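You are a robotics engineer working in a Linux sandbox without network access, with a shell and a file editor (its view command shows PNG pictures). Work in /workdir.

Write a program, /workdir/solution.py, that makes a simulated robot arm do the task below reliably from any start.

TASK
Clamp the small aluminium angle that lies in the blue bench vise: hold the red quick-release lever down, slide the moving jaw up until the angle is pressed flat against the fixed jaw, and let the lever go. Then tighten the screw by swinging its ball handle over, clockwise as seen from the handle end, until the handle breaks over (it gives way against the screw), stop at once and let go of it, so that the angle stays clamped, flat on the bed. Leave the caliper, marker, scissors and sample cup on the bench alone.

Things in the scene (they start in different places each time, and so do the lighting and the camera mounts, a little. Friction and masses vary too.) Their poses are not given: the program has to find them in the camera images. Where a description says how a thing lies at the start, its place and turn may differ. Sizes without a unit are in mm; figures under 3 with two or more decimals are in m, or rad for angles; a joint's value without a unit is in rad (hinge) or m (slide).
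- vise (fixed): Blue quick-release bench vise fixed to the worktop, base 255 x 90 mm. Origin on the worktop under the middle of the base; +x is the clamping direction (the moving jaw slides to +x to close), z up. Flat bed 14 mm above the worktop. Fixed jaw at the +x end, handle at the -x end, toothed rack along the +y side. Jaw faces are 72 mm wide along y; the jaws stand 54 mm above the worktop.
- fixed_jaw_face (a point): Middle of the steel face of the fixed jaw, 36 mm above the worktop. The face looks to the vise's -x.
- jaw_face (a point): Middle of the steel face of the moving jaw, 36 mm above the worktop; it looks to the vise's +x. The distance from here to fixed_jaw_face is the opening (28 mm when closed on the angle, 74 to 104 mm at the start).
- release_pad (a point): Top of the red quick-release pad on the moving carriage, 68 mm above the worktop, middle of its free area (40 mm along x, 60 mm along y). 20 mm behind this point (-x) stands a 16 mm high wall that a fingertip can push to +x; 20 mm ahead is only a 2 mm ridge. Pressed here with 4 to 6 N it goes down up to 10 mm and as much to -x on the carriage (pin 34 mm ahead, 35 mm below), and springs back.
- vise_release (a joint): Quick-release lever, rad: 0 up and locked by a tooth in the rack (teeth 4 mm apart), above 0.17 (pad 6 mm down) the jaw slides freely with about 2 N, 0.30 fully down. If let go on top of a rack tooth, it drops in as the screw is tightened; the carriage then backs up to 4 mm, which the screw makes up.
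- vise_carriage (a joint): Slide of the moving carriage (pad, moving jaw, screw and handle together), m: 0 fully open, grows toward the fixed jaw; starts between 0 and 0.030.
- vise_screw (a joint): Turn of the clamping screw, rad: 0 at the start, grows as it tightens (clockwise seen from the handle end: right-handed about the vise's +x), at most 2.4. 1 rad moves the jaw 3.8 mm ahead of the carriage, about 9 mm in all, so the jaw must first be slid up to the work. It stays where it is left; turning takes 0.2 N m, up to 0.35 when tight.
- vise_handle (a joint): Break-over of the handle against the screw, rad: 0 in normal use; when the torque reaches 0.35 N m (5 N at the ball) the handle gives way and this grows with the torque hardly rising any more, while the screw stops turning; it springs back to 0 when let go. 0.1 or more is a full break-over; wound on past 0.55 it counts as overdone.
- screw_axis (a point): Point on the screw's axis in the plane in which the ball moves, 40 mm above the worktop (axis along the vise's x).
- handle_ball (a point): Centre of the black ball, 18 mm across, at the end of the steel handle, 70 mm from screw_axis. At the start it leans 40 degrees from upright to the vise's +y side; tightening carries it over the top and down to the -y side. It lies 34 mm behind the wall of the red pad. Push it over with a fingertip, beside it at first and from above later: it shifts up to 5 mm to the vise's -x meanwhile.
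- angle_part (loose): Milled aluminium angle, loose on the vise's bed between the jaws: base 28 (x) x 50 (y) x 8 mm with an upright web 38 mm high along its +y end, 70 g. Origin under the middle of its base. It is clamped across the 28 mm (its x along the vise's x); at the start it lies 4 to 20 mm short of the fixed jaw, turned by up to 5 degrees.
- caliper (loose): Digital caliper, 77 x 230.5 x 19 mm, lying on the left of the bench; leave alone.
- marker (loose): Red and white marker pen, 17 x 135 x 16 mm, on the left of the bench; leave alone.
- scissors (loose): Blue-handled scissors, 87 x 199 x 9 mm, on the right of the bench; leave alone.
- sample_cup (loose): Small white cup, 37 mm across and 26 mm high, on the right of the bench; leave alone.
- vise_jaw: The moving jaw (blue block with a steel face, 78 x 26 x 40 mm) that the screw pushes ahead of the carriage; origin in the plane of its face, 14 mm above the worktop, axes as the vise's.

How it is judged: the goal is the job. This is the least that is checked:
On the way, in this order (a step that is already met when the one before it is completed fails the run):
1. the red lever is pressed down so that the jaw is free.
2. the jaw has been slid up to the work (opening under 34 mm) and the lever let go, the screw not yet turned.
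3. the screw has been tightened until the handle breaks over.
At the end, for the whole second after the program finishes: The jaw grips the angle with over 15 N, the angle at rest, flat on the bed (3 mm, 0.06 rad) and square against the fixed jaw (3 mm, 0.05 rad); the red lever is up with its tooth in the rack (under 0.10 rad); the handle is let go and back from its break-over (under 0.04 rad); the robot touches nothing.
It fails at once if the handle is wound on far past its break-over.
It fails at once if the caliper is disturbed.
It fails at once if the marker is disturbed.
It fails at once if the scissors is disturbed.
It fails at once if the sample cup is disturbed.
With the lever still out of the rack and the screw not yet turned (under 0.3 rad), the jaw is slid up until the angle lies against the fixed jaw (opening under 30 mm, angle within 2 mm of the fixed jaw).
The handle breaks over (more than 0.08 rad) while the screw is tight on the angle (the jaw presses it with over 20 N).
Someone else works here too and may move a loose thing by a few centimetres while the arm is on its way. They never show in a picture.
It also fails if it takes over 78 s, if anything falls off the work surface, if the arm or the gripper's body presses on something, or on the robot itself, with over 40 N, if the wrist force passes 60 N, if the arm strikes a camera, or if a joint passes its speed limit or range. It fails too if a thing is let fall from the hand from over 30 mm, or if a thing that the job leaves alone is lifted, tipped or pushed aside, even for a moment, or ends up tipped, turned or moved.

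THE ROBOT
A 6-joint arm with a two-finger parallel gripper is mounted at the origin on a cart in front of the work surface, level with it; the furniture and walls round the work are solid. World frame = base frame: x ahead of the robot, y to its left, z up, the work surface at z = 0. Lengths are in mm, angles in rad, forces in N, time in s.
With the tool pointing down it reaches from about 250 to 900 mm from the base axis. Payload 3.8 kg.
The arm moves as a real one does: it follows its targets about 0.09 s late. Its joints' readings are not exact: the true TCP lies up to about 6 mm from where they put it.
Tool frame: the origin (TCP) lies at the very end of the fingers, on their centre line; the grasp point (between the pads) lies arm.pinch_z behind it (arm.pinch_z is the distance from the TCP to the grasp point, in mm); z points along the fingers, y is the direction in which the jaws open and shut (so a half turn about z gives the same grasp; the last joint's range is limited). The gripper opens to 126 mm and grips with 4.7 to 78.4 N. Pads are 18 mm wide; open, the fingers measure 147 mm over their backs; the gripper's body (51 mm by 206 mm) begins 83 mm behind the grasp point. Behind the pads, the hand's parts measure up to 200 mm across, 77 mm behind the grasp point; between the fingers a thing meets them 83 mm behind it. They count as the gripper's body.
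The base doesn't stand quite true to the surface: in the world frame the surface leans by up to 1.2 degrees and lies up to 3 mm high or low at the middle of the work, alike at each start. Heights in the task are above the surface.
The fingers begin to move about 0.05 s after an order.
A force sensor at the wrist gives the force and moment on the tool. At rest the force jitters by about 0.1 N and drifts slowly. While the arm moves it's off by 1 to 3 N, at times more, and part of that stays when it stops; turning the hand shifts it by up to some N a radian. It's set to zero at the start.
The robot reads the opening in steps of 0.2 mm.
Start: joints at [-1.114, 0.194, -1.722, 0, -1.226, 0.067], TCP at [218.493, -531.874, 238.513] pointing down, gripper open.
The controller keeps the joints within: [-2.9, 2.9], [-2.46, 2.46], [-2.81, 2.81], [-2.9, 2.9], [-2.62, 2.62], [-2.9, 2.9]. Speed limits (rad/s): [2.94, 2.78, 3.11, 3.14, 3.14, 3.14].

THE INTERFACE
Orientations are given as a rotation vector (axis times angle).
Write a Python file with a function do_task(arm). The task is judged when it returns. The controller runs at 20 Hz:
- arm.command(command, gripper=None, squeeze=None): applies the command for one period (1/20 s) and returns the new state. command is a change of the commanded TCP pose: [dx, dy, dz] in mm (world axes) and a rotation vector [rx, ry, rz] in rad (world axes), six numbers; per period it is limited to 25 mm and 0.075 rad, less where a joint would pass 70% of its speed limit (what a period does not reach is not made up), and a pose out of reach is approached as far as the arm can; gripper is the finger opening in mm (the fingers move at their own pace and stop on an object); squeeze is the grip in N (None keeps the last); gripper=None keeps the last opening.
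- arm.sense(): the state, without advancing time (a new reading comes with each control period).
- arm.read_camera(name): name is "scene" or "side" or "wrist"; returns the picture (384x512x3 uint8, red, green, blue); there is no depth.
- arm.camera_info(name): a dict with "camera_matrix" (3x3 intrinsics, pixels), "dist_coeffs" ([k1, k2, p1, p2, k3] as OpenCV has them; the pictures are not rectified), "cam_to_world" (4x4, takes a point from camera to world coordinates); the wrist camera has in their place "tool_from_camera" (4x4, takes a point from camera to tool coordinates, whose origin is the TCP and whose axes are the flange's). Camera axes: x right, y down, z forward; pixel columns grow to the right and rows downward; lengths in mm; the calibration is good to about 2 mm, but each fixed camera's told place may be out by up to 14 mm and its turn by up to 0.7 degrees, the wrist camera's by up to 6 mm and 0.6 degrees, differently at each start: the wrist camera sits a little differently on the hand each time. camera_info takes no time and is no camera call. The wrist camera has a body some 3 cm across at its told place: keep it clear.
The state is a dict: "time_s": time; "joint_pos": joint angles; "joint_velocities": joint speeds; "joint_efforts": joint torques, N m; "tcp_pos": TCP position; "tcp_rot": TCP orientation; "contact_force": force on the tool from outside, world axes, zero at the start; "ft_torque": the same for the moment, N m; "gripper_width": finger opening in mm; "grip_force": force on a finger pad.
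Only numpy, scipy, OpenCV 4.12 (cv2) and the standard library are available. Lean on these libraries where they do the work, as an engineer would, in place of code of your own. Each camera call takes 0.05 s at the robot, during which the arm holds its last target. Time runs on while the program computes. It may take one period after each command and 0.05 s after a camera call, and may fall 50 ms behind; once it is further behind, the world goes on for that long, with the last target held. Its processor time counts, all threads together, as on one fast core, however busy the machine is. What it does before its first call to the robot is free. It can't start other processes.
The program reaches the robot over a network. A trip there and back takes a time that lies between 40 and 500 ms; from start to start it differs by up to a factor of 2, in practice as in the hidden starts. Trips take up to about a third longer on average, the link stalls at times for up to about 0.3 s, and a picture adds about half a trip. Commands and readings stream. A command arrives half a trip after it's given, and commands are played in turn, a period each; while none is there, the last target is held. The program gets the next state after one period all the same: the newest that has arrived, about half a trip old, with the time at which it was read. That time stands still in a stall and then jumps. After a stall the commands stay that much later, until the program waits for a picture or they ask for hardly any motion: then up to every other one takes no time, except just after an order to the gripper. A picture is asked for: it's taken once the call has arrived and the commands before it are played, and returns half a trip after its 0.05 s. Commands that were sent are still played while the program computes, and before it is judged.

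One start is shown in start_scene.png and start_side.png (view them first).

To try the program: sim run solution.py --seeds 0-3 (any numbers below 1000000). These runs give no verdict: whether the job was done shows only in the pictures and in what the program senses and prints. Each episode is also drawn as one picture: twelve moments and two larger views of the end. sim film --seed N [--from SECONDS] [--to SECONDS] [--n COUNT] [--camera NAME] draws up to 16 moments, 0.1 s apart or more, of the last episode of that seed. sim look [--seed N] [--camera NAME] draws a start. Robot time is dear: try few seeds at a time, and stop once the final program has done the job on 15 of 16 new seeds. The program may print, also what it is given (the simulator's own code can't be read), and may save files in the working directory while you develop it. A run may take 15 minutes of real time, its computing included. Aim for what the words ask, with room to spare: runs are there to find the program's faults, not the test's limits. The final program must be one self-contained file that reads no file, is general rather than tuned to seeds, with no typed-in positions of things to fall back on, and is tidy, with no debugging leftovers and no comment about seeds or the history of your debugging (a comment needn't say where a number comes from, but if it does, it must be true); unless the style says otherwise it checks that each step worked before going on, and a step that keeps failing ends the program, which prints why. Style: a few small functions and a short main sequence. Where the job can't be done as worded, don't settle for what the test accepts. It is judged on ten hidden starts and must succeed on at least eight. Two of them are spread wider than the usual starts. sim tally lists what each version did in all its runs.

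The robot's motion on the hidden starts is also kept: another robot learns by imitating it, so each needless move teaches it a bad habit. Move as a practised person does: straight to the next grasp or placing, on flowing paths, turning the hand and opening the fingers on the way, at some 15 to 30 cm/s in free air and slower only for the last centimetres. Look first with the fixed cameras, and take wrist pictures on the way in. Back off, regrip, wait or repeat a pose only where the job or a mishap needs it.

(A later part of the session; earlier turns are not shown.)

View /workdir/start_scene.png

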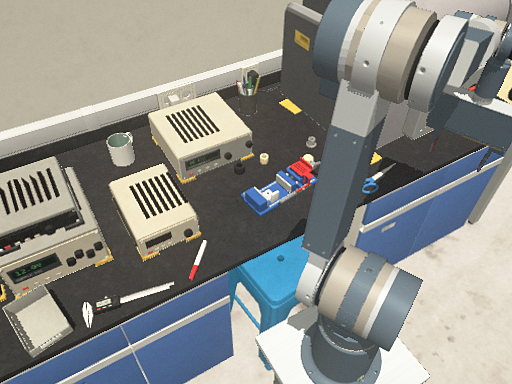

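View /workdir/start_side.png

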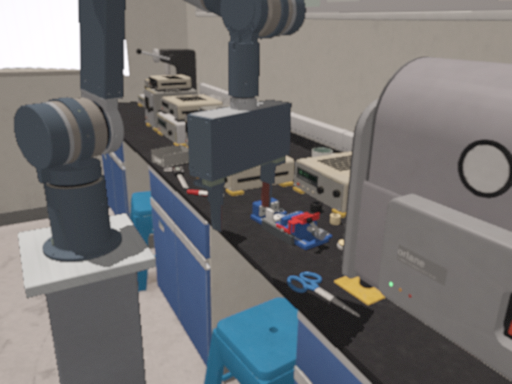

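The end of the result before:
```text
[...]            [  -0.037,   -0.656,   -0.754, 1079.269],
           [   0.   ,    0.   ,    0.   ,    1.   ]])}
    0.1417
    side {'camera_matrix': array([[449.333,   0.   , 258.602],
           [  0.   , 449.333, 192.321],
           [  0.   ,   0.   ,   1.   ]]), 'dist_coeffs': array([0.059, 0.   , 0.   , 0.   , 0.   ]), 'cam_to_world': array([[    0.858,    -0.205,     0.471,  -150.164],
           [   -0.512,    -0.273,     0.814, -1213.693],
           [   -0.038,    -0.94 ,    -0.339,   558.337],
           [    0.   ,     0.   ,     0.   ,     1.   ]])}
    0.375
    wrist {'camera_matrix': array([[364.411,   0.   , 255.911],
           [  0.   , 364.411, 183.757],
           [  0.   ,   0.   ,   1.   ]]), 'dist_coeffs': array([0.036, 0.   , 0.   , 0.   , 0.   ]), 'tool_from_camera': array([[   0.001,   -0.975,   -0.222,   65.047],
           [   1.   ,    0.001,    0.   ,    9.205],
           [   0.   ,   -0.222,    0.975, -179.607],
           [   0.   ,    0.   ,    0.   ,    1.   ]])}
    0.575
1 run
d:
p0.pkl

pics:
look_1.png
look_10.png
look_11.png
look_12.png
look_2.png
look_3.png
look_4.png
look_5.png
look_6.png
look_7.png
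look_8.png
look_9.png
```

```bash
cd /workdir; cat > u.py <<'E'
import numpy as np, cv2, pickle
from scipy.spatial.transform import Rotation as R
np.set_printoptions(precision=3,suppress=True,linewidth=160)
def bp(info,uv,z,T=None):
    T=info['cam_to_world'] if T is None else T
    n=cv2.undistortPoints(np.array(uv,float).reshape(-1,1,2),info['camera_matrix'],info['dist_coeffs']).reshape(-1,2)
    d=np.c_[n,np.ones(len(n))]@T[:3,:3].T
    return T[:3,3]+d*((z-T[2,3])/d[:,2])[:,None]
E
python3 -c "
from u import *
D=pickle.load(open('d/p0.pkl','rb'))
i,im=D['scene']
print(bp(i,[[212,208],[270,185]],55))
print(bp(i,[[248,140],[175,165],[200,215],[160,235]],90))
print(bp(i,[[238,168],[261,160],[305,157],[307,140],[280,95],[320,130]],10))
print(R.from_rotvec([-2.609,1.749,0.002]).as_matrix())
r=[cv2.resize(cv2.imread(f'pics/look_{s*3+1}.png')[130:250,180:340],None,fx=5,fy=5,interpolation=cv2.INTER_CUBIC) for s in range(4)]
cv2.imwrite('m.png',np.vstack([np.hstack(r[:2]),np.hstack(r[2:])]))
"
```

View /workdir/m.png

```text
[[ 548.163   65.232   55.   ]
 [ 523.406 -133.39    55.   ]]
[[ 709.899 -172.254   90.   ]
 [ 747.372   85.098   90.   ]
 [ 518.193  117.984   90.   ]
 [ 520.226  245.166   90.   ]]
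[[ 686.814 -111.25    10.   ]
 [ 673.061 -197.806   10.   ]
 [ 595.296 -331.559   10.   ]
 [ 661.206 -391.563   10.   ]
 [ 939.387 -469.626   10.   ]
 [ 676.59  -464.231   10.   ]]
[[ 0.38  -0.925 -0.001]
 [-0.925 -0.38   0.001]
 [-0.001  0.    -1.   ]]
```

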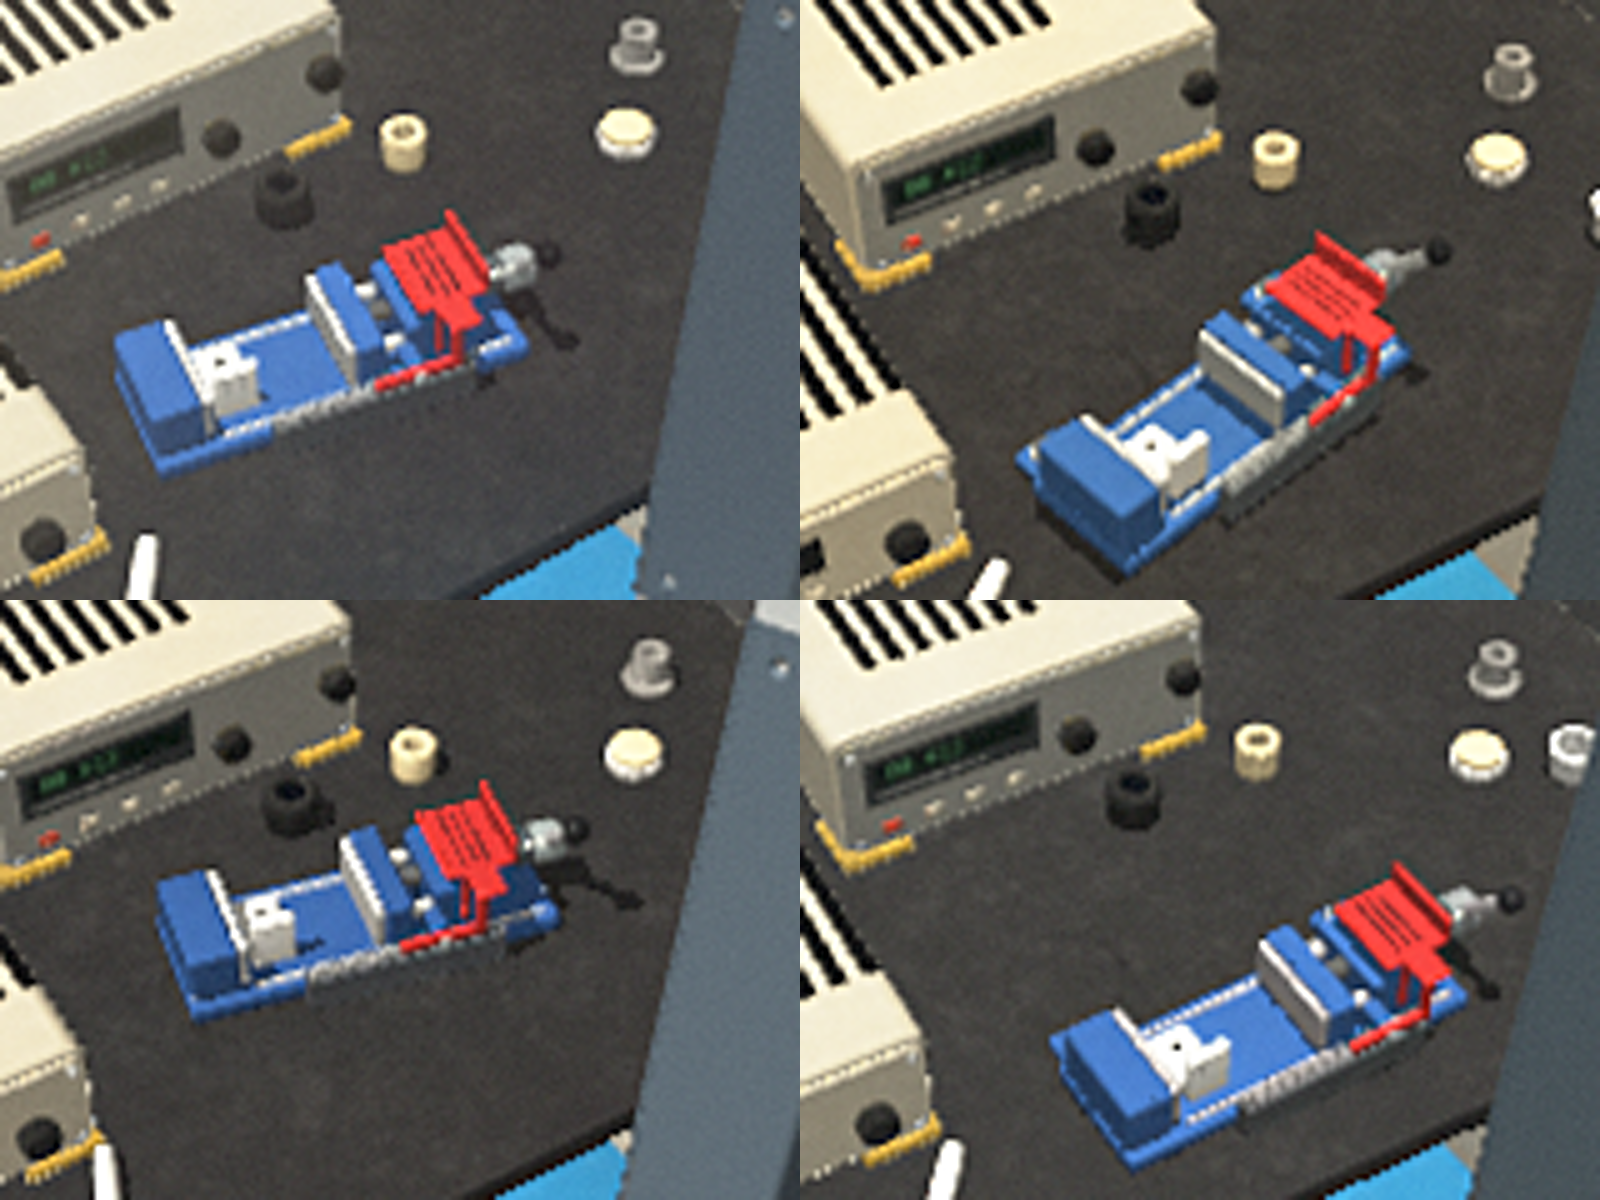

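```bash
cd /workdir; cat > p1.py <<'E'
import numpy as np, cv2, pickle
from scipy.spatial.transform import Rotation as R
def do_task(arm):
    s=arm.sense(); P=[s['tcp_pos'].copy(),R.from_rotvec(s['tcp_rot'])]
    D=[];L=[]
    def go(p,r,v=250,g=None):
        p=np.array(p,float); d=p-P[0]; w=(r*P[1].inv()).as_rotvec()
        n=int(max(np.linalg.norm(d)/v,np.linalg.norm(w)/0.7,0.4)*20*1.5)
        t=np.linspace(0,1,n+1); u=np.diff(t*t*(3-2*t))
        for k in u: L.append(arm.command(np.r_[d*k,w*k],gripper=g))
        P[0]=p;P[1]=r
    def pic():
        for i in range(4): L.append(arm.command(np.zeros(6)))
        im=arm.read_camera('wrist'); s=arm.sense(); D.append((s,im)); print(P[0],s['tcp_pos'],s['gripper_width'],s['contact_force'],s['time_s'])
    def ori(yaw,tilt=0): return R.from_euler('z',yaw)*R.from_euler('y',tilt)*R.from_euler('x',np.pi)
    go([520,-70,200],ori(-0.12),g=0); pic()
    go([500,-70,150],ori(-0.12)); pic()
    go([500,-140,130],ori(-0.12)); pic()
    go([500,10,130],ori(-0.12),g=40); pic()
    go([530,-100,140],ori(-0.12,0.5),g=100); pic()
    go([530,-100,140],ori(-0.12,-0.6),g=100); pic()
    go([530,-170,140],ori(-1.69,0.5),g=100); pic()
    pickle.dump((arm.camera_info('wrist'),D,L),open('d/p1.pkl','wb'))
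E
sim run p1.py --seeds 0; python3 -c "
from u import *
i,D,L=pickle.load(open('d/p1.pkl','rb'))
r=[cv2.resize(im[...,::-1],None,fx=2,fy=2,interpolation=cv2.INTER_CUBIC) for s,im in D]; r.append(r[0]*0)
cv2.imwrite('m.png',np.vstack([np.hstack(r[:2]),np.hstack(r[2:4])]))
cv2.imwrite('m2.png',np.vstack([np.hstack(r[4:6]),np.hstack(r[6:8])]))
"
```

View /workdir/m.png

View /workdir/m2.png

```text
seed 0: ran (16.98 s)
  peaks (forces smoothed over 0.04 s; joint_speed as a share of its limit): {'wrist_N': 1.27, 'joint_speed': 0.26}
  printed:
    [520. -70. 200.] [520.14448579 -70.14512592 200.66722581] 0.5009999999999999 [-7.6783233  -2.57290047 -0.1883856 ] 3.6667
    [500. -70. 150.] [499.07809171 -69.66929868 149.50702485] 0.5009999999999999 [-7.54960021 -2.70261082  0.17656134] 4.7
    [ 500. -140.  130.] [ 499.3980758  -142.42680366  129.86634406] 0.5009999999999999 [-7.473469   -2.34548681 -0.16598627] 5.7
    [500.  10. 130.] [500.52699008  11.39867325 130.82922981] 40.08 [-7.47004324 -2.56586255 -0.19515432] 7.025
    [ 530. -100.  140.] [ 530.61977539 -100.9283759   140.58883142] 100.033 [-7.13945837 -2.64485358  3.50730443] 8.475
    [ 530. -100.  140.] [ 529.54609082 -100.66056412  140.92373773] 100.033 [-5.99026286 -2.77233186 -3.77184828] 11.25
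    [ 530. -170.  140.] [ 530.15953363 -170.51867479  140.76174199] 100.033 [ 3.41364717 -1.80566662  2.91074   ] 15.625
seed 0 drawn, picture: /workdir/pics/film_2_0.png
1 run
```

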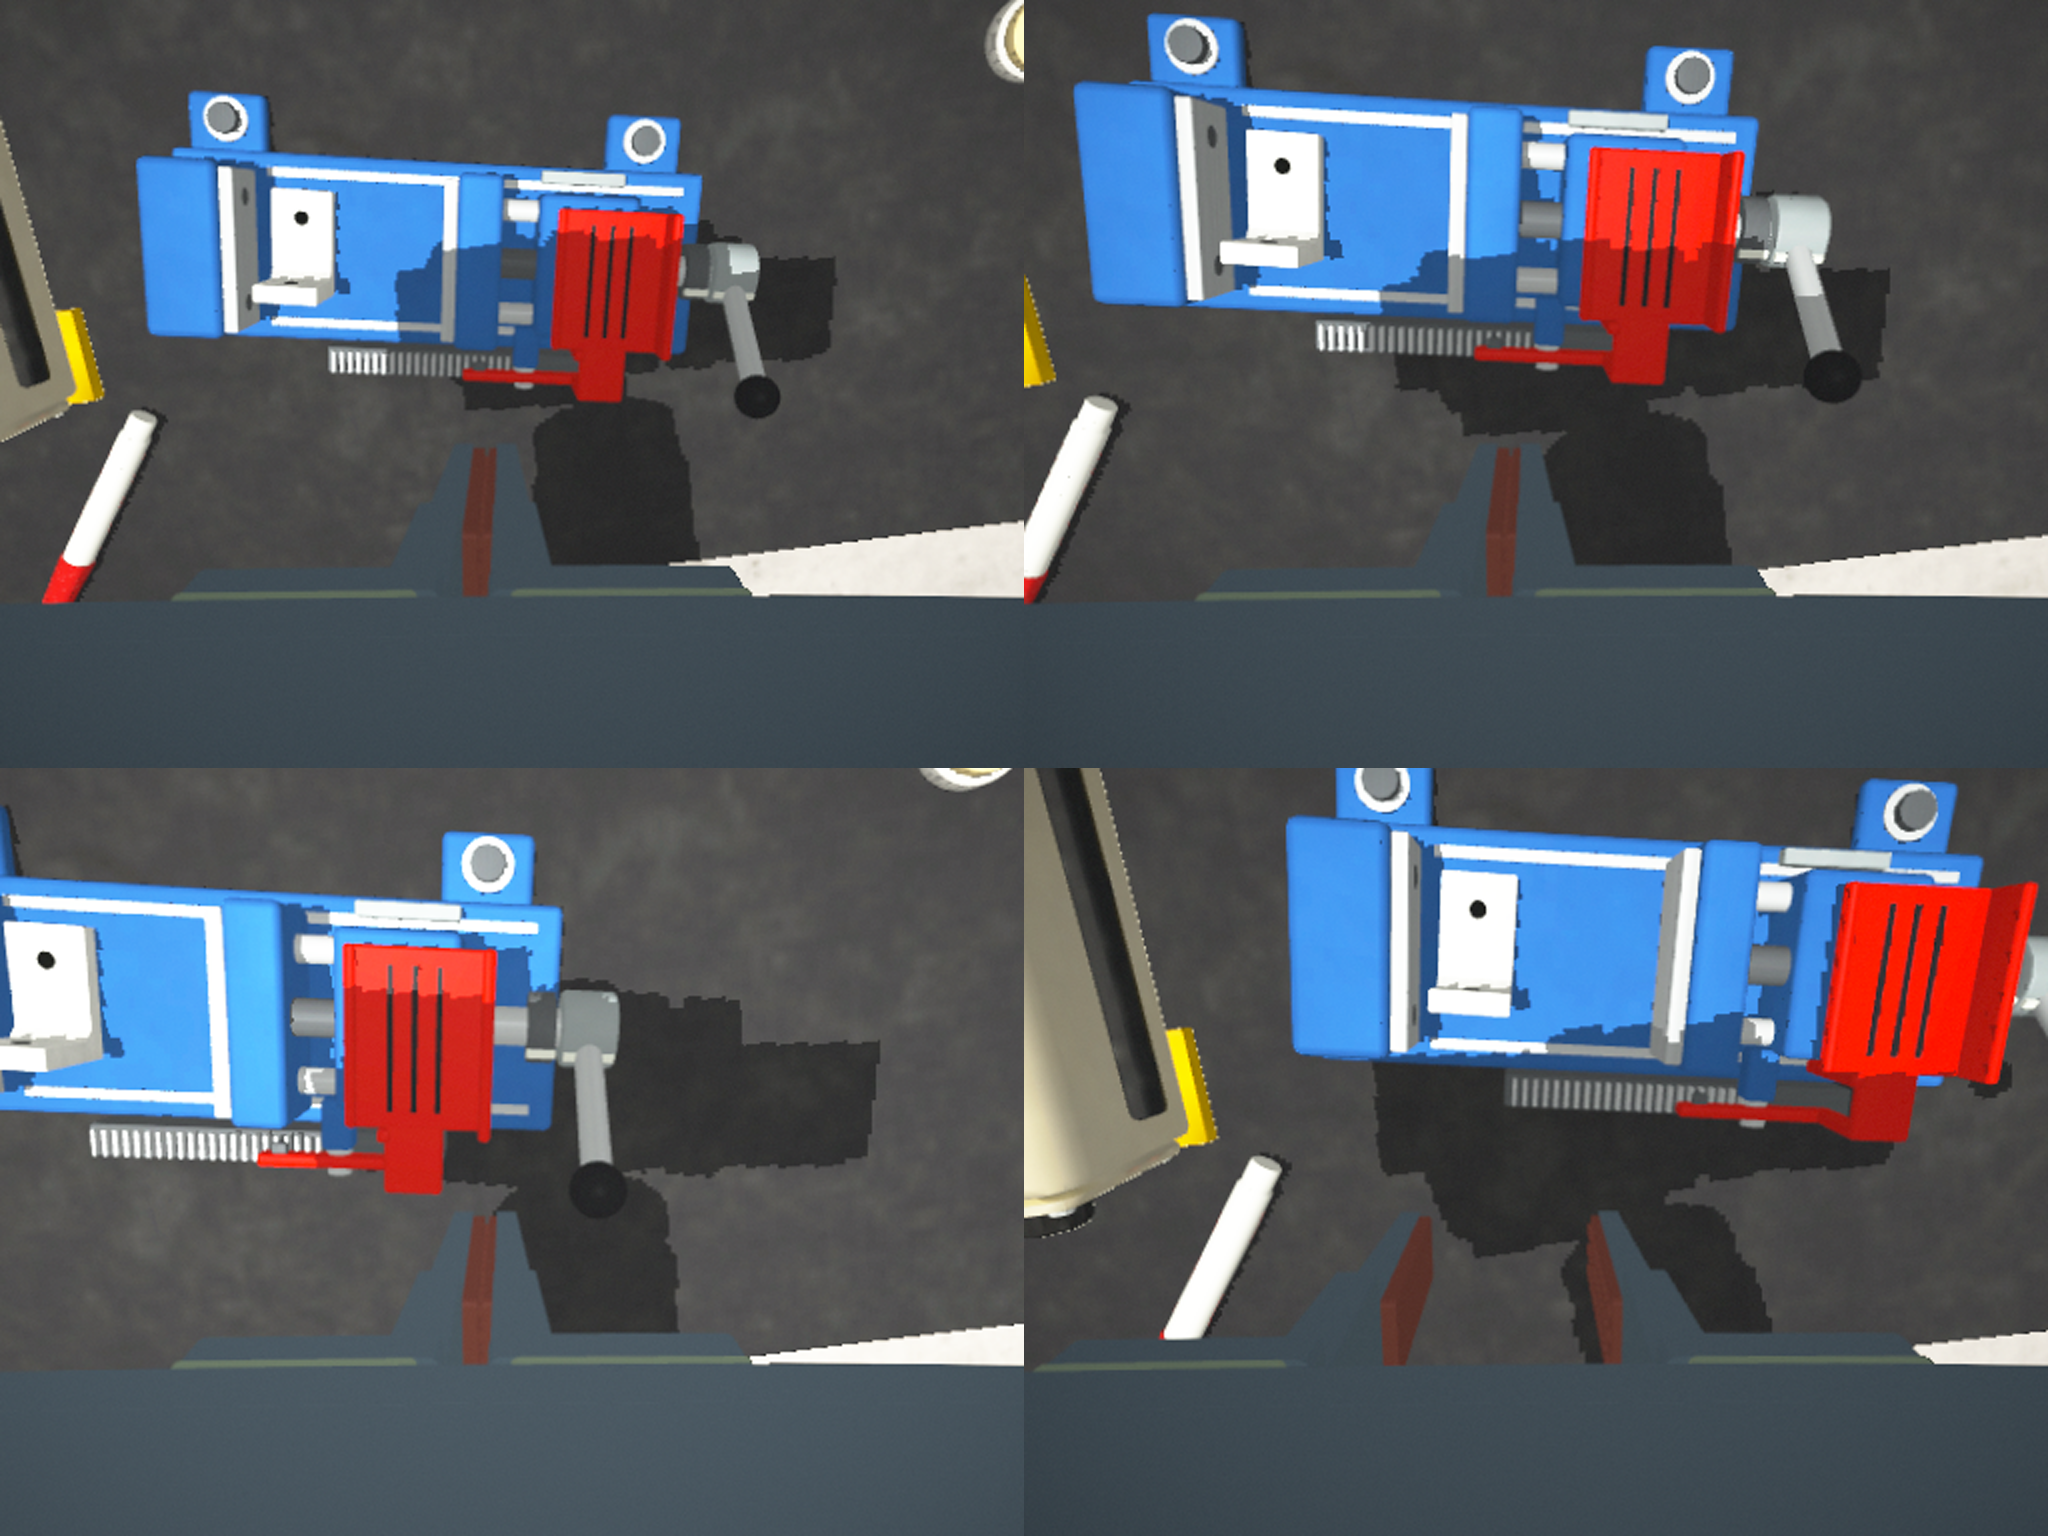

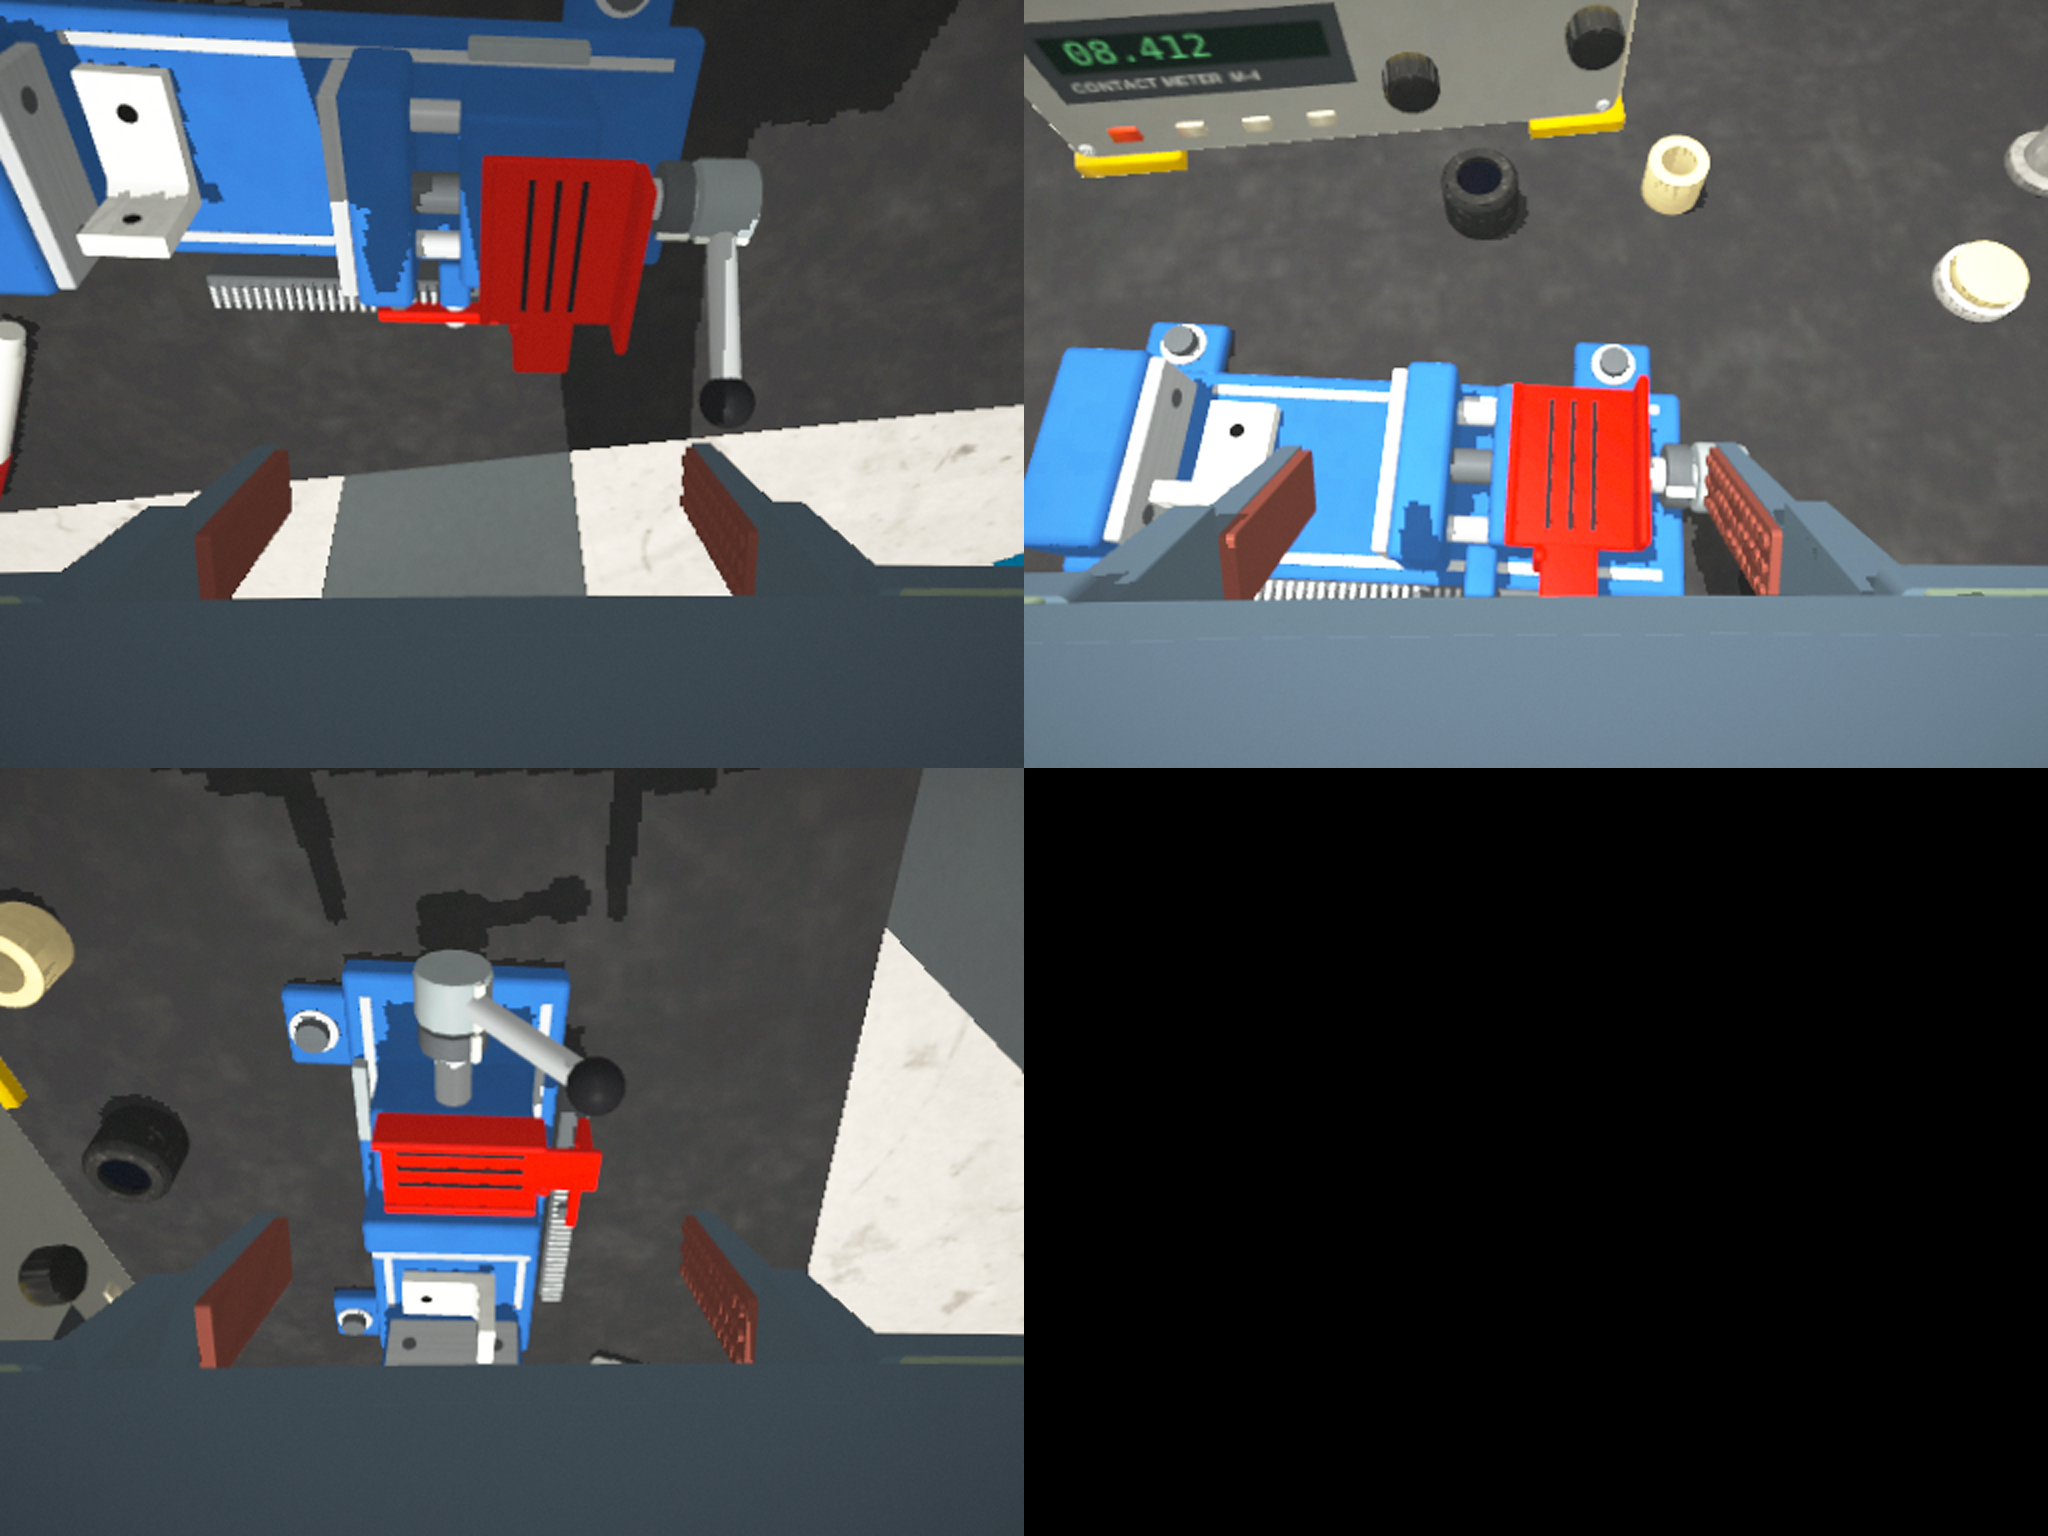

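```bash
cd /workdir; python3 -c "import matplotlib; print(matplotlib.__version__)"; python3 -c "
from u import *
i,D,L=pickle.load(open('d/p1.pkl','rb'))
for s in L[:125]: print('%.3f'%s['time_s'],s['tcp_pos'],s['contact_force'],s['ft_torque'],s['gripper_width'])
"
```

```bash
cd /workdir; cat > ba.py <<'E'
from u import *
from scipy.optimize import least_squares
i,D,L=pickle.load(open('d/p1.pkl','rb'))
def T(s):
    M=np.eye(4);M[:3,:3]=R.from_rotvec(s['tcp_rot']).as_matrix();M[:3,3]=s['tcp_pos'];return M@i['tool_from_camera']
f=lambda p:(np.array(p,float)-0.5)/2
for k,pts in ((0,dict(w1=(224,117,8),w2=(645,141,8),g1=(613,227,68),g2=(606,337,68),j1=(219,167,54),j2=(225,332,54),m1=(459,177,54),m2=(455,341,54),b1=(702,176,14),b2=(686,352,14),ball=(757,397,93.6))),
  (1,dict(w1=(165,45,8),w2=(668,77,8),g1=(632,169,68),g2=(620,306,68),j1=(151,96,54),j2=(165,300,54),m1=(444,114,54),m2=(440,312,54),b1=(734,118,14),ball=(809,376,93.6)))):
    for n,p in pts.items(): print(k,n,bp(i,[f(p[:2])],p[2],T(D[k][0]))[0])
for k,p in ((0,(484,447)),(4,(288,450)),(4,(686,447)),(4,(291,502)),(4,(681,500))): print(bp(i,[f(p)],0,i['tool_from_camera']))
E
python3 ba.py
```

```text
0.000 [ 218.301 -531.426  237.71 ] [0. 0. 0.] [-0. -0.  0.] 126.08500000000001
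0.058 [ 218.437 -531.699  237.982] [ 0.468 -0.03   0.239] [-0.003 -0.006  0.005] 126.08500000000001
0.100 [ 218.511 -531.82   238.116] [-0.041 -0.161  0.121] [-0.004 -0.001  0.008] 126.08500000000001
0.150 [ 218.517 -531.84   238.146] [ 0.025  0.119 -0.055] [ 0.007  0.007 -0.001] 122.57799999999999
0.192 [ 218.514 -531.849  238.156] [0.015 0.048 0.051] [-0.001 -0.    -0.007] 115.564
0.250 [ 218.66  -531.788  238.132] [-0.292 -0.169 -0.04 ] [-0.013  0.03  -0.003] 103.53999999999999
0.267 [ 218.88  -531.682  238.161] [-0.398 -0.582 -0.523] [-0.029  0.034 -0.   ] 100.033
0.350 [ 221.181 -529.7    238.794] [-0.384  0.703  0.893] [-0.066  0.028 -0.01 ] 81.496
0.408 [ 223.271 -525.821  238.664] [-0.881 -0.23   0.563] [-0.001 -0.013 -0.   ] 68.47
0.442 [ 224.444 -523.461  238.403] [-0.42  -0.24   0.692] [ 0.025  0.037 -0.   ] 60.955
0.483 [ 226.129 -520.768  238.011] [-0.204 -0.659  0.144] [-0.031  0.034  0.001] 51.602999999999994
0.558 [ 229.912 -514.552  237.274] [-1.355  0.804 -1.073] [-0.025  0.043 -0.006] 34.736
0.608 [ 233.012 -509.558  236.792] [-1.836  0.124  0.002] [-0.023  0.028 -0.008] 23.38
0.650 [ 235.895 -505.048  236.407] [-1.215  1.291  0.114] [-0.009  0.031  0.   ] 14.027999999999999
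0.692 [ 239.003 -500.271  236.039] [-2.124  0.53  -0.229] [-0.013  0.045  0.003] 6.178999999999999
0.717 [ 240.948 -497.286  235.817] [-2.063 -1.007 -0.134] [-0.001  0.04   0.01 ] 3.674
0.808 [ 248.628 -485.609  234.908] [-2.641 -0.479 -0.407] [-0.01   0.047 -0.002] 0.5009999999999999
0.842 [ 251.591 -481.087  234.559] [-1.412 -0.955  0.119] [-0.014  0.047 -0.001] 0.5009999999999999
0.892 [ 256.243 -473.995  233.969] [-1.99  -1.175 -1.518] [-0.006  0.058  0.004] 0.5009999999999999
0.958 [ 262.77  -464.018  233.131] [-2.813 -1.245 -0.46 ] [-0.004  0.046  0.009] 0.5009999999999999
1.008 [ 267.848 -456.148  232.485] [-0.668  0.563 -0.663] [-0.013  0.065  0.001] 0.5009999999999999
1.042 [ 271.36  -450.754  232.062] [-1.182  0.889  0.659] [0.004 0.069 0.003] 0.5009999999999999
1.108 [ 278.608 -439.595  231.165] [-1.585  0.65  -0.254] [-0.008  0.07   0.01 ] 0.5009999999999999
1.150 [ 283.303 -432.354  230.591] [-1.103  0.089 -0.165] [-0.004  0.071  0.004] 0.5009999999999999
1.208 [ 290.049 -421.945  229.758] [-0.701  1.685 -0.737] [-0.014  0.07   0.011] 0.5009999999999999
1.242 [ 294.01  -415.856  229.258] [-3.357  1.01  -0.334] [-0.004  0.084  0.015] 0.5009999999999999
1.292 [ 300.05  -406.518  228.508] [-4.029 -0.766 -0.147] [-0.012  0.094  0.007] 0.5009999999999999
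1.350 [ 307.279 -395.407  227.63 ] [-3.462  1.476 -2.398] [-0.007  0.098  0.011] 0.5009999999999999
1.400 [ 313.615 -385.662  226.855] [-2.729  2.172 -0.888] [0.002 0.097 0.014] 0.5009999999999999
1.442 [ 318.959 -377.417  226.188] [-2.704 -1.848 -0.377] [-0.003  0.099  0.003] 0.5009999999999999
1.483 [ 324.384 -369.085  225.533] [-2.408  0.618  0.861] [-0.006  0.118  0.014] 0.5009999999999999
1.542 [ 332.071 -357.273  224.579] [-3.984  1.489 -0.127] [-0.01   0.126  0.015] 0.5009999999999999
1.600 [ 339.873 -345.321  223.642] [-3.334  1.353  0.637] [0.    0.122 0.016] 0.5009999999999999
1.633 [ 344.332 -338.422  223.08 ] [-3.193 -0.095  1.653] [-0.01   0.125  0.023] 0.5009999999999999
1.708 [ 354.517 -322.807  221.825] [-2.753  0.399 -0.435] [-0.003  0.13   0.024] 0.5009999999999999
1.742 [ 359.064 -315.846  221.282] [-3.467  0.304  0.105] [-0.003  0.126  0.02 ] 0.5009999999999999
1.808 [ 368.175 -301.846  220.159] [-4.813  0.602 -1.324] [-0.009  0.142  0.015] 0.5009999999999999
1.842 [ 372.741 -294.849  219.588] [-3.704 -0.405 -0.49 ] [-0.009  0.153  0.032] 0.5009999999999999
1.900 [ 380.715 -282.617  218.617] [-3.618 -0.897 -0.009] [-0.02   0.148  0.024] 0.5009999999999999
1.958 [ 388.643 -270.428  217.618] [-3.071 -2.131 -0.389] [-0.004  0.163  0.032] 0.5009999999999999
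2.000 [ 394.323 -261.766  217.005] [-4.6   -0.862  0.031] [-0.007  0.177  0.028] 0.5009999999999999
2.050 [ 401.101 -251.457  216.565] [-2.781 -0.21   0.146] [-0.021  0.169  0.028] 0.5009999999999999
2.100 [ 407.893 -241.26   216.451] [-5.472 -0.599  1.164] [-0.02   0.182  0.032] 0.5009999999999999
2.150 [ 414.459 -231.101  216.459] [-6.17   0.258 -0.998] [-0.021  0.172  0.028] 0.5009999999999999
2.208 [ 421.609 -219.228  216.144] [-7.721 -1.308  0.426] [-0.014  0.191  0.035] 0.5009999999999999
2.258 [ 427.171 -209.042  215.103] [-4.496 -0.205  1.712] [-0.027  0.186  0.04 ] 0.5009999999999999
2.300 [ 431.42  -200.625  213.714] [-5.72   0.589  1.24 ] [-0.021  0.203  0.037] 0.5009999999999999
2.358 [ 437.4   -189.181  211.801] [-6.853 -0.647 -0.832] [-0.024  0.221  0.038] 0.5009999999999999
2.400 [ 442.044 -181.383  210.806] [-6.06  -1.446 -1.485] [-0.026  0.213  0.041] 0.5009999999999999
2.458 [ 448.889 -170.892  209.869] [-6.596 -1.122 -1.005] [-0.029  0.211  0.045] 0.5009999999999999
2.500 [ 453.776 -163.646  209.362] [-6.993 -1.574 -0.837] [-0.037  0.21   0.041] 0.5009999999999999
2.558 [ 460.438 -153.783  208.717] [-6.501 -1.518  0.795] [-0.034  0.212  0.041] 0.5009999999999999
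2.608 [ 465.836 -145.622  208.126] [-6.724 -2.131 -0.74 ] [-0.042  0.207  0.05 ] 0.5009999999999999
2.650 [ 470.168 -139.024  207.612] [-5.911 -1.767  0.19 ] [-0.044  0.219  0.045] 0.5009999999999999
2.708 [ 475.941 -130.17   206.883] [-6.911 -0.663 -1.451] [-0.057  0.221  0.049] 0.5009999999999999
2.758 [ 480.654 -122.939  206.31 ] [-5.294  0.017 -1.665] [-0.044  0.221  0.043] 0.5009999999999999
2.783 [ 482.927 -119.453  206.033] [-5.009 -1.599 -2.094] [-0.045  0.23   0.053] 0.5009999999999999
2.858 [ 489.687 -109.685  205.264] [-7.008 -2.724  0.287] [-0.043  0.251  0.054] 0.5009999999999999
2.908 [ 494.369 -103.787  204.768] [-6.3   -2.702 -0.478] [-0.059  0.232  0.053] 0.5009999999999999
2.950 [498.179 -99.23  204.33 ] [-6.103 -1.864  0.718] [-0.05   0.231  0.052] 0.5009999999999999
3.000 [502.436 -94.147 203.721] [-7.847 -4.048  0.523] [-0.056  0.223  0.05 ] 0.5009999999999999
3.050 [506.169 -89.497 203.061] [-7.081 -3.18   1.119] [-0.058  0.211  0.051] 0.5009999999999999
3.100 [509.343 -85.288 202.4  ] [-6.153 -1.006  0.346] [-0.066  0.227  0.056] 0.5009999999999999
3.158 [512.46  -80.96  201.738] [-7.641 -2.48  -0.878] [-0.068  0.236  0.053] 0.5009999999999999
3.200 [514.339 -78.274 201.385] [-7.553 -2.92  -0.233] [-0.057  0.236  0.059] 0.5009999999999999
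3.258 [516.519 -75.133 201.002] [-6.585 -2.181  0.115] [-0.058  0.232  0.063] 0.5009999999999999
3.308 [518.001 -73.027 200.808] [-6.622 -3.055 -0.414] [-0.068  0.235  0.057] 0.5009999999999999
3.358 [519.117 -71.474 200.707] [-7.417 -3.062 -0.455] [-0.067  0.241  0.056] 0.5009999999999999
3.408 [519.836 -70.525 200.667] [-7.892 -2.646  0.003] [-0.059  0.245  0.066] 0.5009999999999999
3.450 [520.097 -70.169 200.65 ] [-7.595 -2.43   0.049] [-0.064  0.248  0.054] 0.5009999999999999
3.725 [520.154 -70.122 200.667] [-7.958 -2.622 -0.118] [-0.087  0.268  0.065] 0.5009999999999999
3.775 [520.155 -70.118 200.668] [-7.778 -2.533 -0.115] [-0.081  0.263  0.06 ] 0.5009999999999999
3.833 [520.159 -70.132 200.679] [-7.847 -2.667 -0.062] [-0.077  0.26   0.055] 0.5009999999999999
3.883 [520.581 -70.158 200.662] [-7.657 -2.634 -0.38 ] [-0.074  0.3    0.065] 0.5009999999999999
3.933 [522.226 -70.266 200.632] [-7.758 -2.109 -0.121] [-0.08   0.234  0.057] 0.5009999999999999
3.975 [523.019 -70.327 199.552] [-6.841 -2.721  0.528] [-0.085  0.18   0.05 ] 0.5009999999999999
4.025 [522.064 -70.249 196.676] [-7.274 -1.577  1.482] [-0.068  0.197  0.052] 0.5009999999999999
4.083 [519.238 -70.082 190.494] [-6.323 -3.918  1.107] [-0.082  0.205  0.058] 0.5009999999999999
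4.133 [515.576 -69.866 183.439] [-6.964 -5.625 -0.082] [-0.08   0.222  0.055] 0.5009999999999999
4.183 [511.408 -69.606 175.799] [-6.853 -4.494  0.005] [-0.075  0.261  0.054] 0.5009999999999999
4.225 [508.129 -69.406 169.619] [-7.163 -3.992  0.233] [-0.074  0.256  0.051] 0.5009999999999999
4.283 [504.253 -69.178 161.895] [-7.578 -2.576 -0.456] [-0.072  0.277  0.055] 0.5009999999999999
4.333 [501.802 -69.027 156.553] [-8.292 -2.518 -0.675] [-0.078  0.276  0.051] 0.5009999999999999
4.375 [500.302 -68.926 153.148] [-8.618 -1.635 -0.783] [-0.073  0.279  0.052] 0.5009999999999999
4.400 [499.639 -68.891 151.586] [-8.504 -2.161 -0.79 ] [-0.079  0.277  0.057] 0.5009999999999999
4.483 [498.911 -68.861 149.464] [-7.67  -2.332 -0.731] [-0.071  0.277  0.052] 0.5009999999999999
4.750 [499.066 -69.908 149.515] [-7.512 -2.886  0.288] [-0.081  0.252  0.053] 0.5009999999999999
4.792 [499.033 -70.053 149.516] [-7.462 -2.696 -0.093] [-0.088  0.248  0.057] 0.5009999999999999
4.850 [499.019 -70.236 149.516] [-7.281 -2.576 -0.149] [-0.065  0.247  0.041] 0.5009999999999999
4.900 [498.91  -70.924 149.509] [-6.978 -1.985  0.172] [-0.006  0.236  0.052] 0.5009999999999999
4.933 [499.012 -72.161 149.472] [-6.926 -0.594  0.436] [0.017 0.272 0.059] 0.5009999999999999
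5.000 [499.261 -77.342 148.421] [-6.48  -2.385  0.278] [-0.013  0.243  0.058] 0.5009999999999999
5.042 [499.057 -82.039 147.074] [-7.713 -2.252 -0.589] [0.004 0.255 0.06 ] 0.5009999999999999
5.083 [499.058 -87.974 145.408] [-7.454 -1.99  -1.394] [-0.013  0.264  0.055] 0.5009999999999999
5.150 [499.241 -99.316 142.203] [-9.965 -3.147 -1.858] [-0.056  0.253  0.056] 0.5009999999999999
5.183 [ 499.26  -105.373  140.456] [-7.48  -5.011 -1.027] [-0.091  0.244  0.064] 0.5009999999999999
5.242 [ 499.076 -115.33   137.503] [-6.696 -4.234  0.395] [-0.091  0.248  0.058] 0.5009999999999999
5.300 [ 499.028 -124.543  134.832] [-6.438 -3.51  -0.749] [-0.098  0.244  0.062] 0.5009999999999999
5.350 [ 499.09  -131.639  132.83 ] [-7.171 -2.982  0.743] [-0.128  0.251  0.054] 0.5009999999999999
5.383 [ 499.125 -135.632  131.701] [-7.64  -2.691 -0.427] [-0.142  0.251  0.062] 0.5009999999999999
5.450 [ 499.24  -140.995  130.229] [-7.673 -3.765 -0.035] [-0.175  0.25   0.055] 0.5009999999999999
5.500 [ 499.31  -142.372  129.831] [-7.731 -3.484 -0.402] [-0.148  0.244  0.047] 0.5009999999999999
5.750 [ 499.389 -142.427  129.873] [-7.228 -2.471 -0.215] [-0.079  0.242  0.055] 0.5009999999999999
5.808 [ 499.376 -142.42   129.869] [-7.194 -2.182 -0.202] [-0.079  0.238  0.049] 0.5009999999999999
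5.858 [ 499.411 -142.313  129.86 ] [-7.35  -2.935 -0.101] [-0.113  0.254  0.056] 0.6679999999999999
5.900 [ 499.585 -141.69   129.862] [-7.439 -4.045  0.448] [-0.145  0.262  0.052] 5.343999999999999
5.942 [ 500.059 -140.08   129.878] [-6.809 -3.564  0.289] [-0.169  0.266  0.06 ] 12.692
6.008 [ 501.71  -134.673  130.331] [-7.071 -2.683  0.878] [-0.155  0.253  0.056] 26.720000000000002
6.050 [ 503.011 -129.709  130.844] [-6.813 -3.727  0.266] [-0.179  0.206  0.052] 34.235
6.108 [ 503.393 -120.058  131.224] [-6.852 -3.087  0.384] [-0.154  0.238  0.049] 38.243
6.142 [ 503.146 -113.432  131.263] [-8.42  -2.872  0.398] [-0.137  0.244  0.057] 39.245
6.208 [502.641 -98.569 131.257] [-8.816 -3.979  0.648] [-0.122  0.261  0.048] 39.745999999999995
6.250 [502.446 -88.549 131.269] [-8.908 -3.76   0.412] [-0.101  0.26   0.051] 39.913
6.308 [502.42  -73.947 131.364] [-9.246 -4.3   -0.267] [-0.09   0.266  0.059] 39.913
6.358 [502.418 -61.222 131.428] [-7.693 -3.166 -0.072] [-0.076  0.251  0.047] 39.913
6.400 [502.452 -50.711 131.486] [-7.822 -1.596 -1.317] [0.    0.25  0.057] 40.08
6.442 [502.464 -41.034 131.554] [-8.242 -2.295 -1.156] [-0.045  0.251  0.059] 40.08
6.483 [502.484 -31.89  131.584] [-8.89  -3.442 -0.284] [-0.075  0.247  0.053] 40.08
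6.550 [502.517 -17.795 131.606] [-9.324 -3.769 -0.629] [-0.039  0.256  0.058] 40.08
6.592 [502.516 -10.08  131.602] [-8.02  -2.683 -1.208] [-0.022  0.251  0.056] 40.08
6.650 [502.512  -1.038 131.602] [-6.209 -2.484 -0.349] [-0.027  0.236  0.059] 40.08
6.708 [502.31    6.025 131.507] [-5.947 -1.726  0.901] [0.    0.24  0.052] 40.08
6.758 [501.98    9.863 131.341] [-7.606 -1.896  0.167] [0.006 0.251 0.064] 40.08
6.783 [501.773  10.917 131.235] [-7.85  -1.914 -0.304] [0.011 0.261 0.058] 40.08
7.067 [500.453  11.405 130.819] [-7.591 -2.577 -0.076] [-0.073  0.257  0.062] 40.08
Traceback (most recent call last):
  File "<string>", line 1, in <module>
    import matplotlib; print(matplotlib.__version__)
    ^^^^^^^^^^^^^^^^^
ModuleNotFoundError: No module named 'matplotlib'
```

```text
0 w1 [639.257  46.219   8.   ]
0 w2 [ 604.682 -154.603    8.   ]
0 g1 [ 568.528 -127.805   68.   ]
0 g2 [ 522.127 -120.703   68.   ]
0 j1 [612.706  36.185  54.   ]
0 j2 [541.988  48.623  54.   ]
0 m1 [596.874 -65.367  54.   ]
0 m2 [525.679 -53.816  54.   ]
0 b1 [ 584.851 -179.619   14.   ]
0 b2 [ 498.905 -166.401   14.   ]
0 ball [ 495.266 -176.359   93.6  ]
1 w1 [639.598  45.985   8.   ]
1 w2 [ 604.256 -155.905    8.   ]
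1 g1 [ 568.497 -128.731   68.   ]
1 g2 [ 521.661 -120.69    68.   ]
1 j1 [612.886  35.735  54.   ]
1 j2 [541.697  47.475  54.   ]
1 m1 [595.545 -65.836  54.   ]
1 m2 [525.224 -54.381  54.   ]
1 b1 [ 584.568 -180.247   14.   ]
1 ball [ 495.082 -177.171   93.6  ]
[[3.176 1.911 0.   ]]
[[  2.388 -48.71    0.   ]]
[[ 3.266 54.138  0.   ]]
[[-11.966 -48.848   0.   ]]
[[-11.363  53.58    0.   ]]
```

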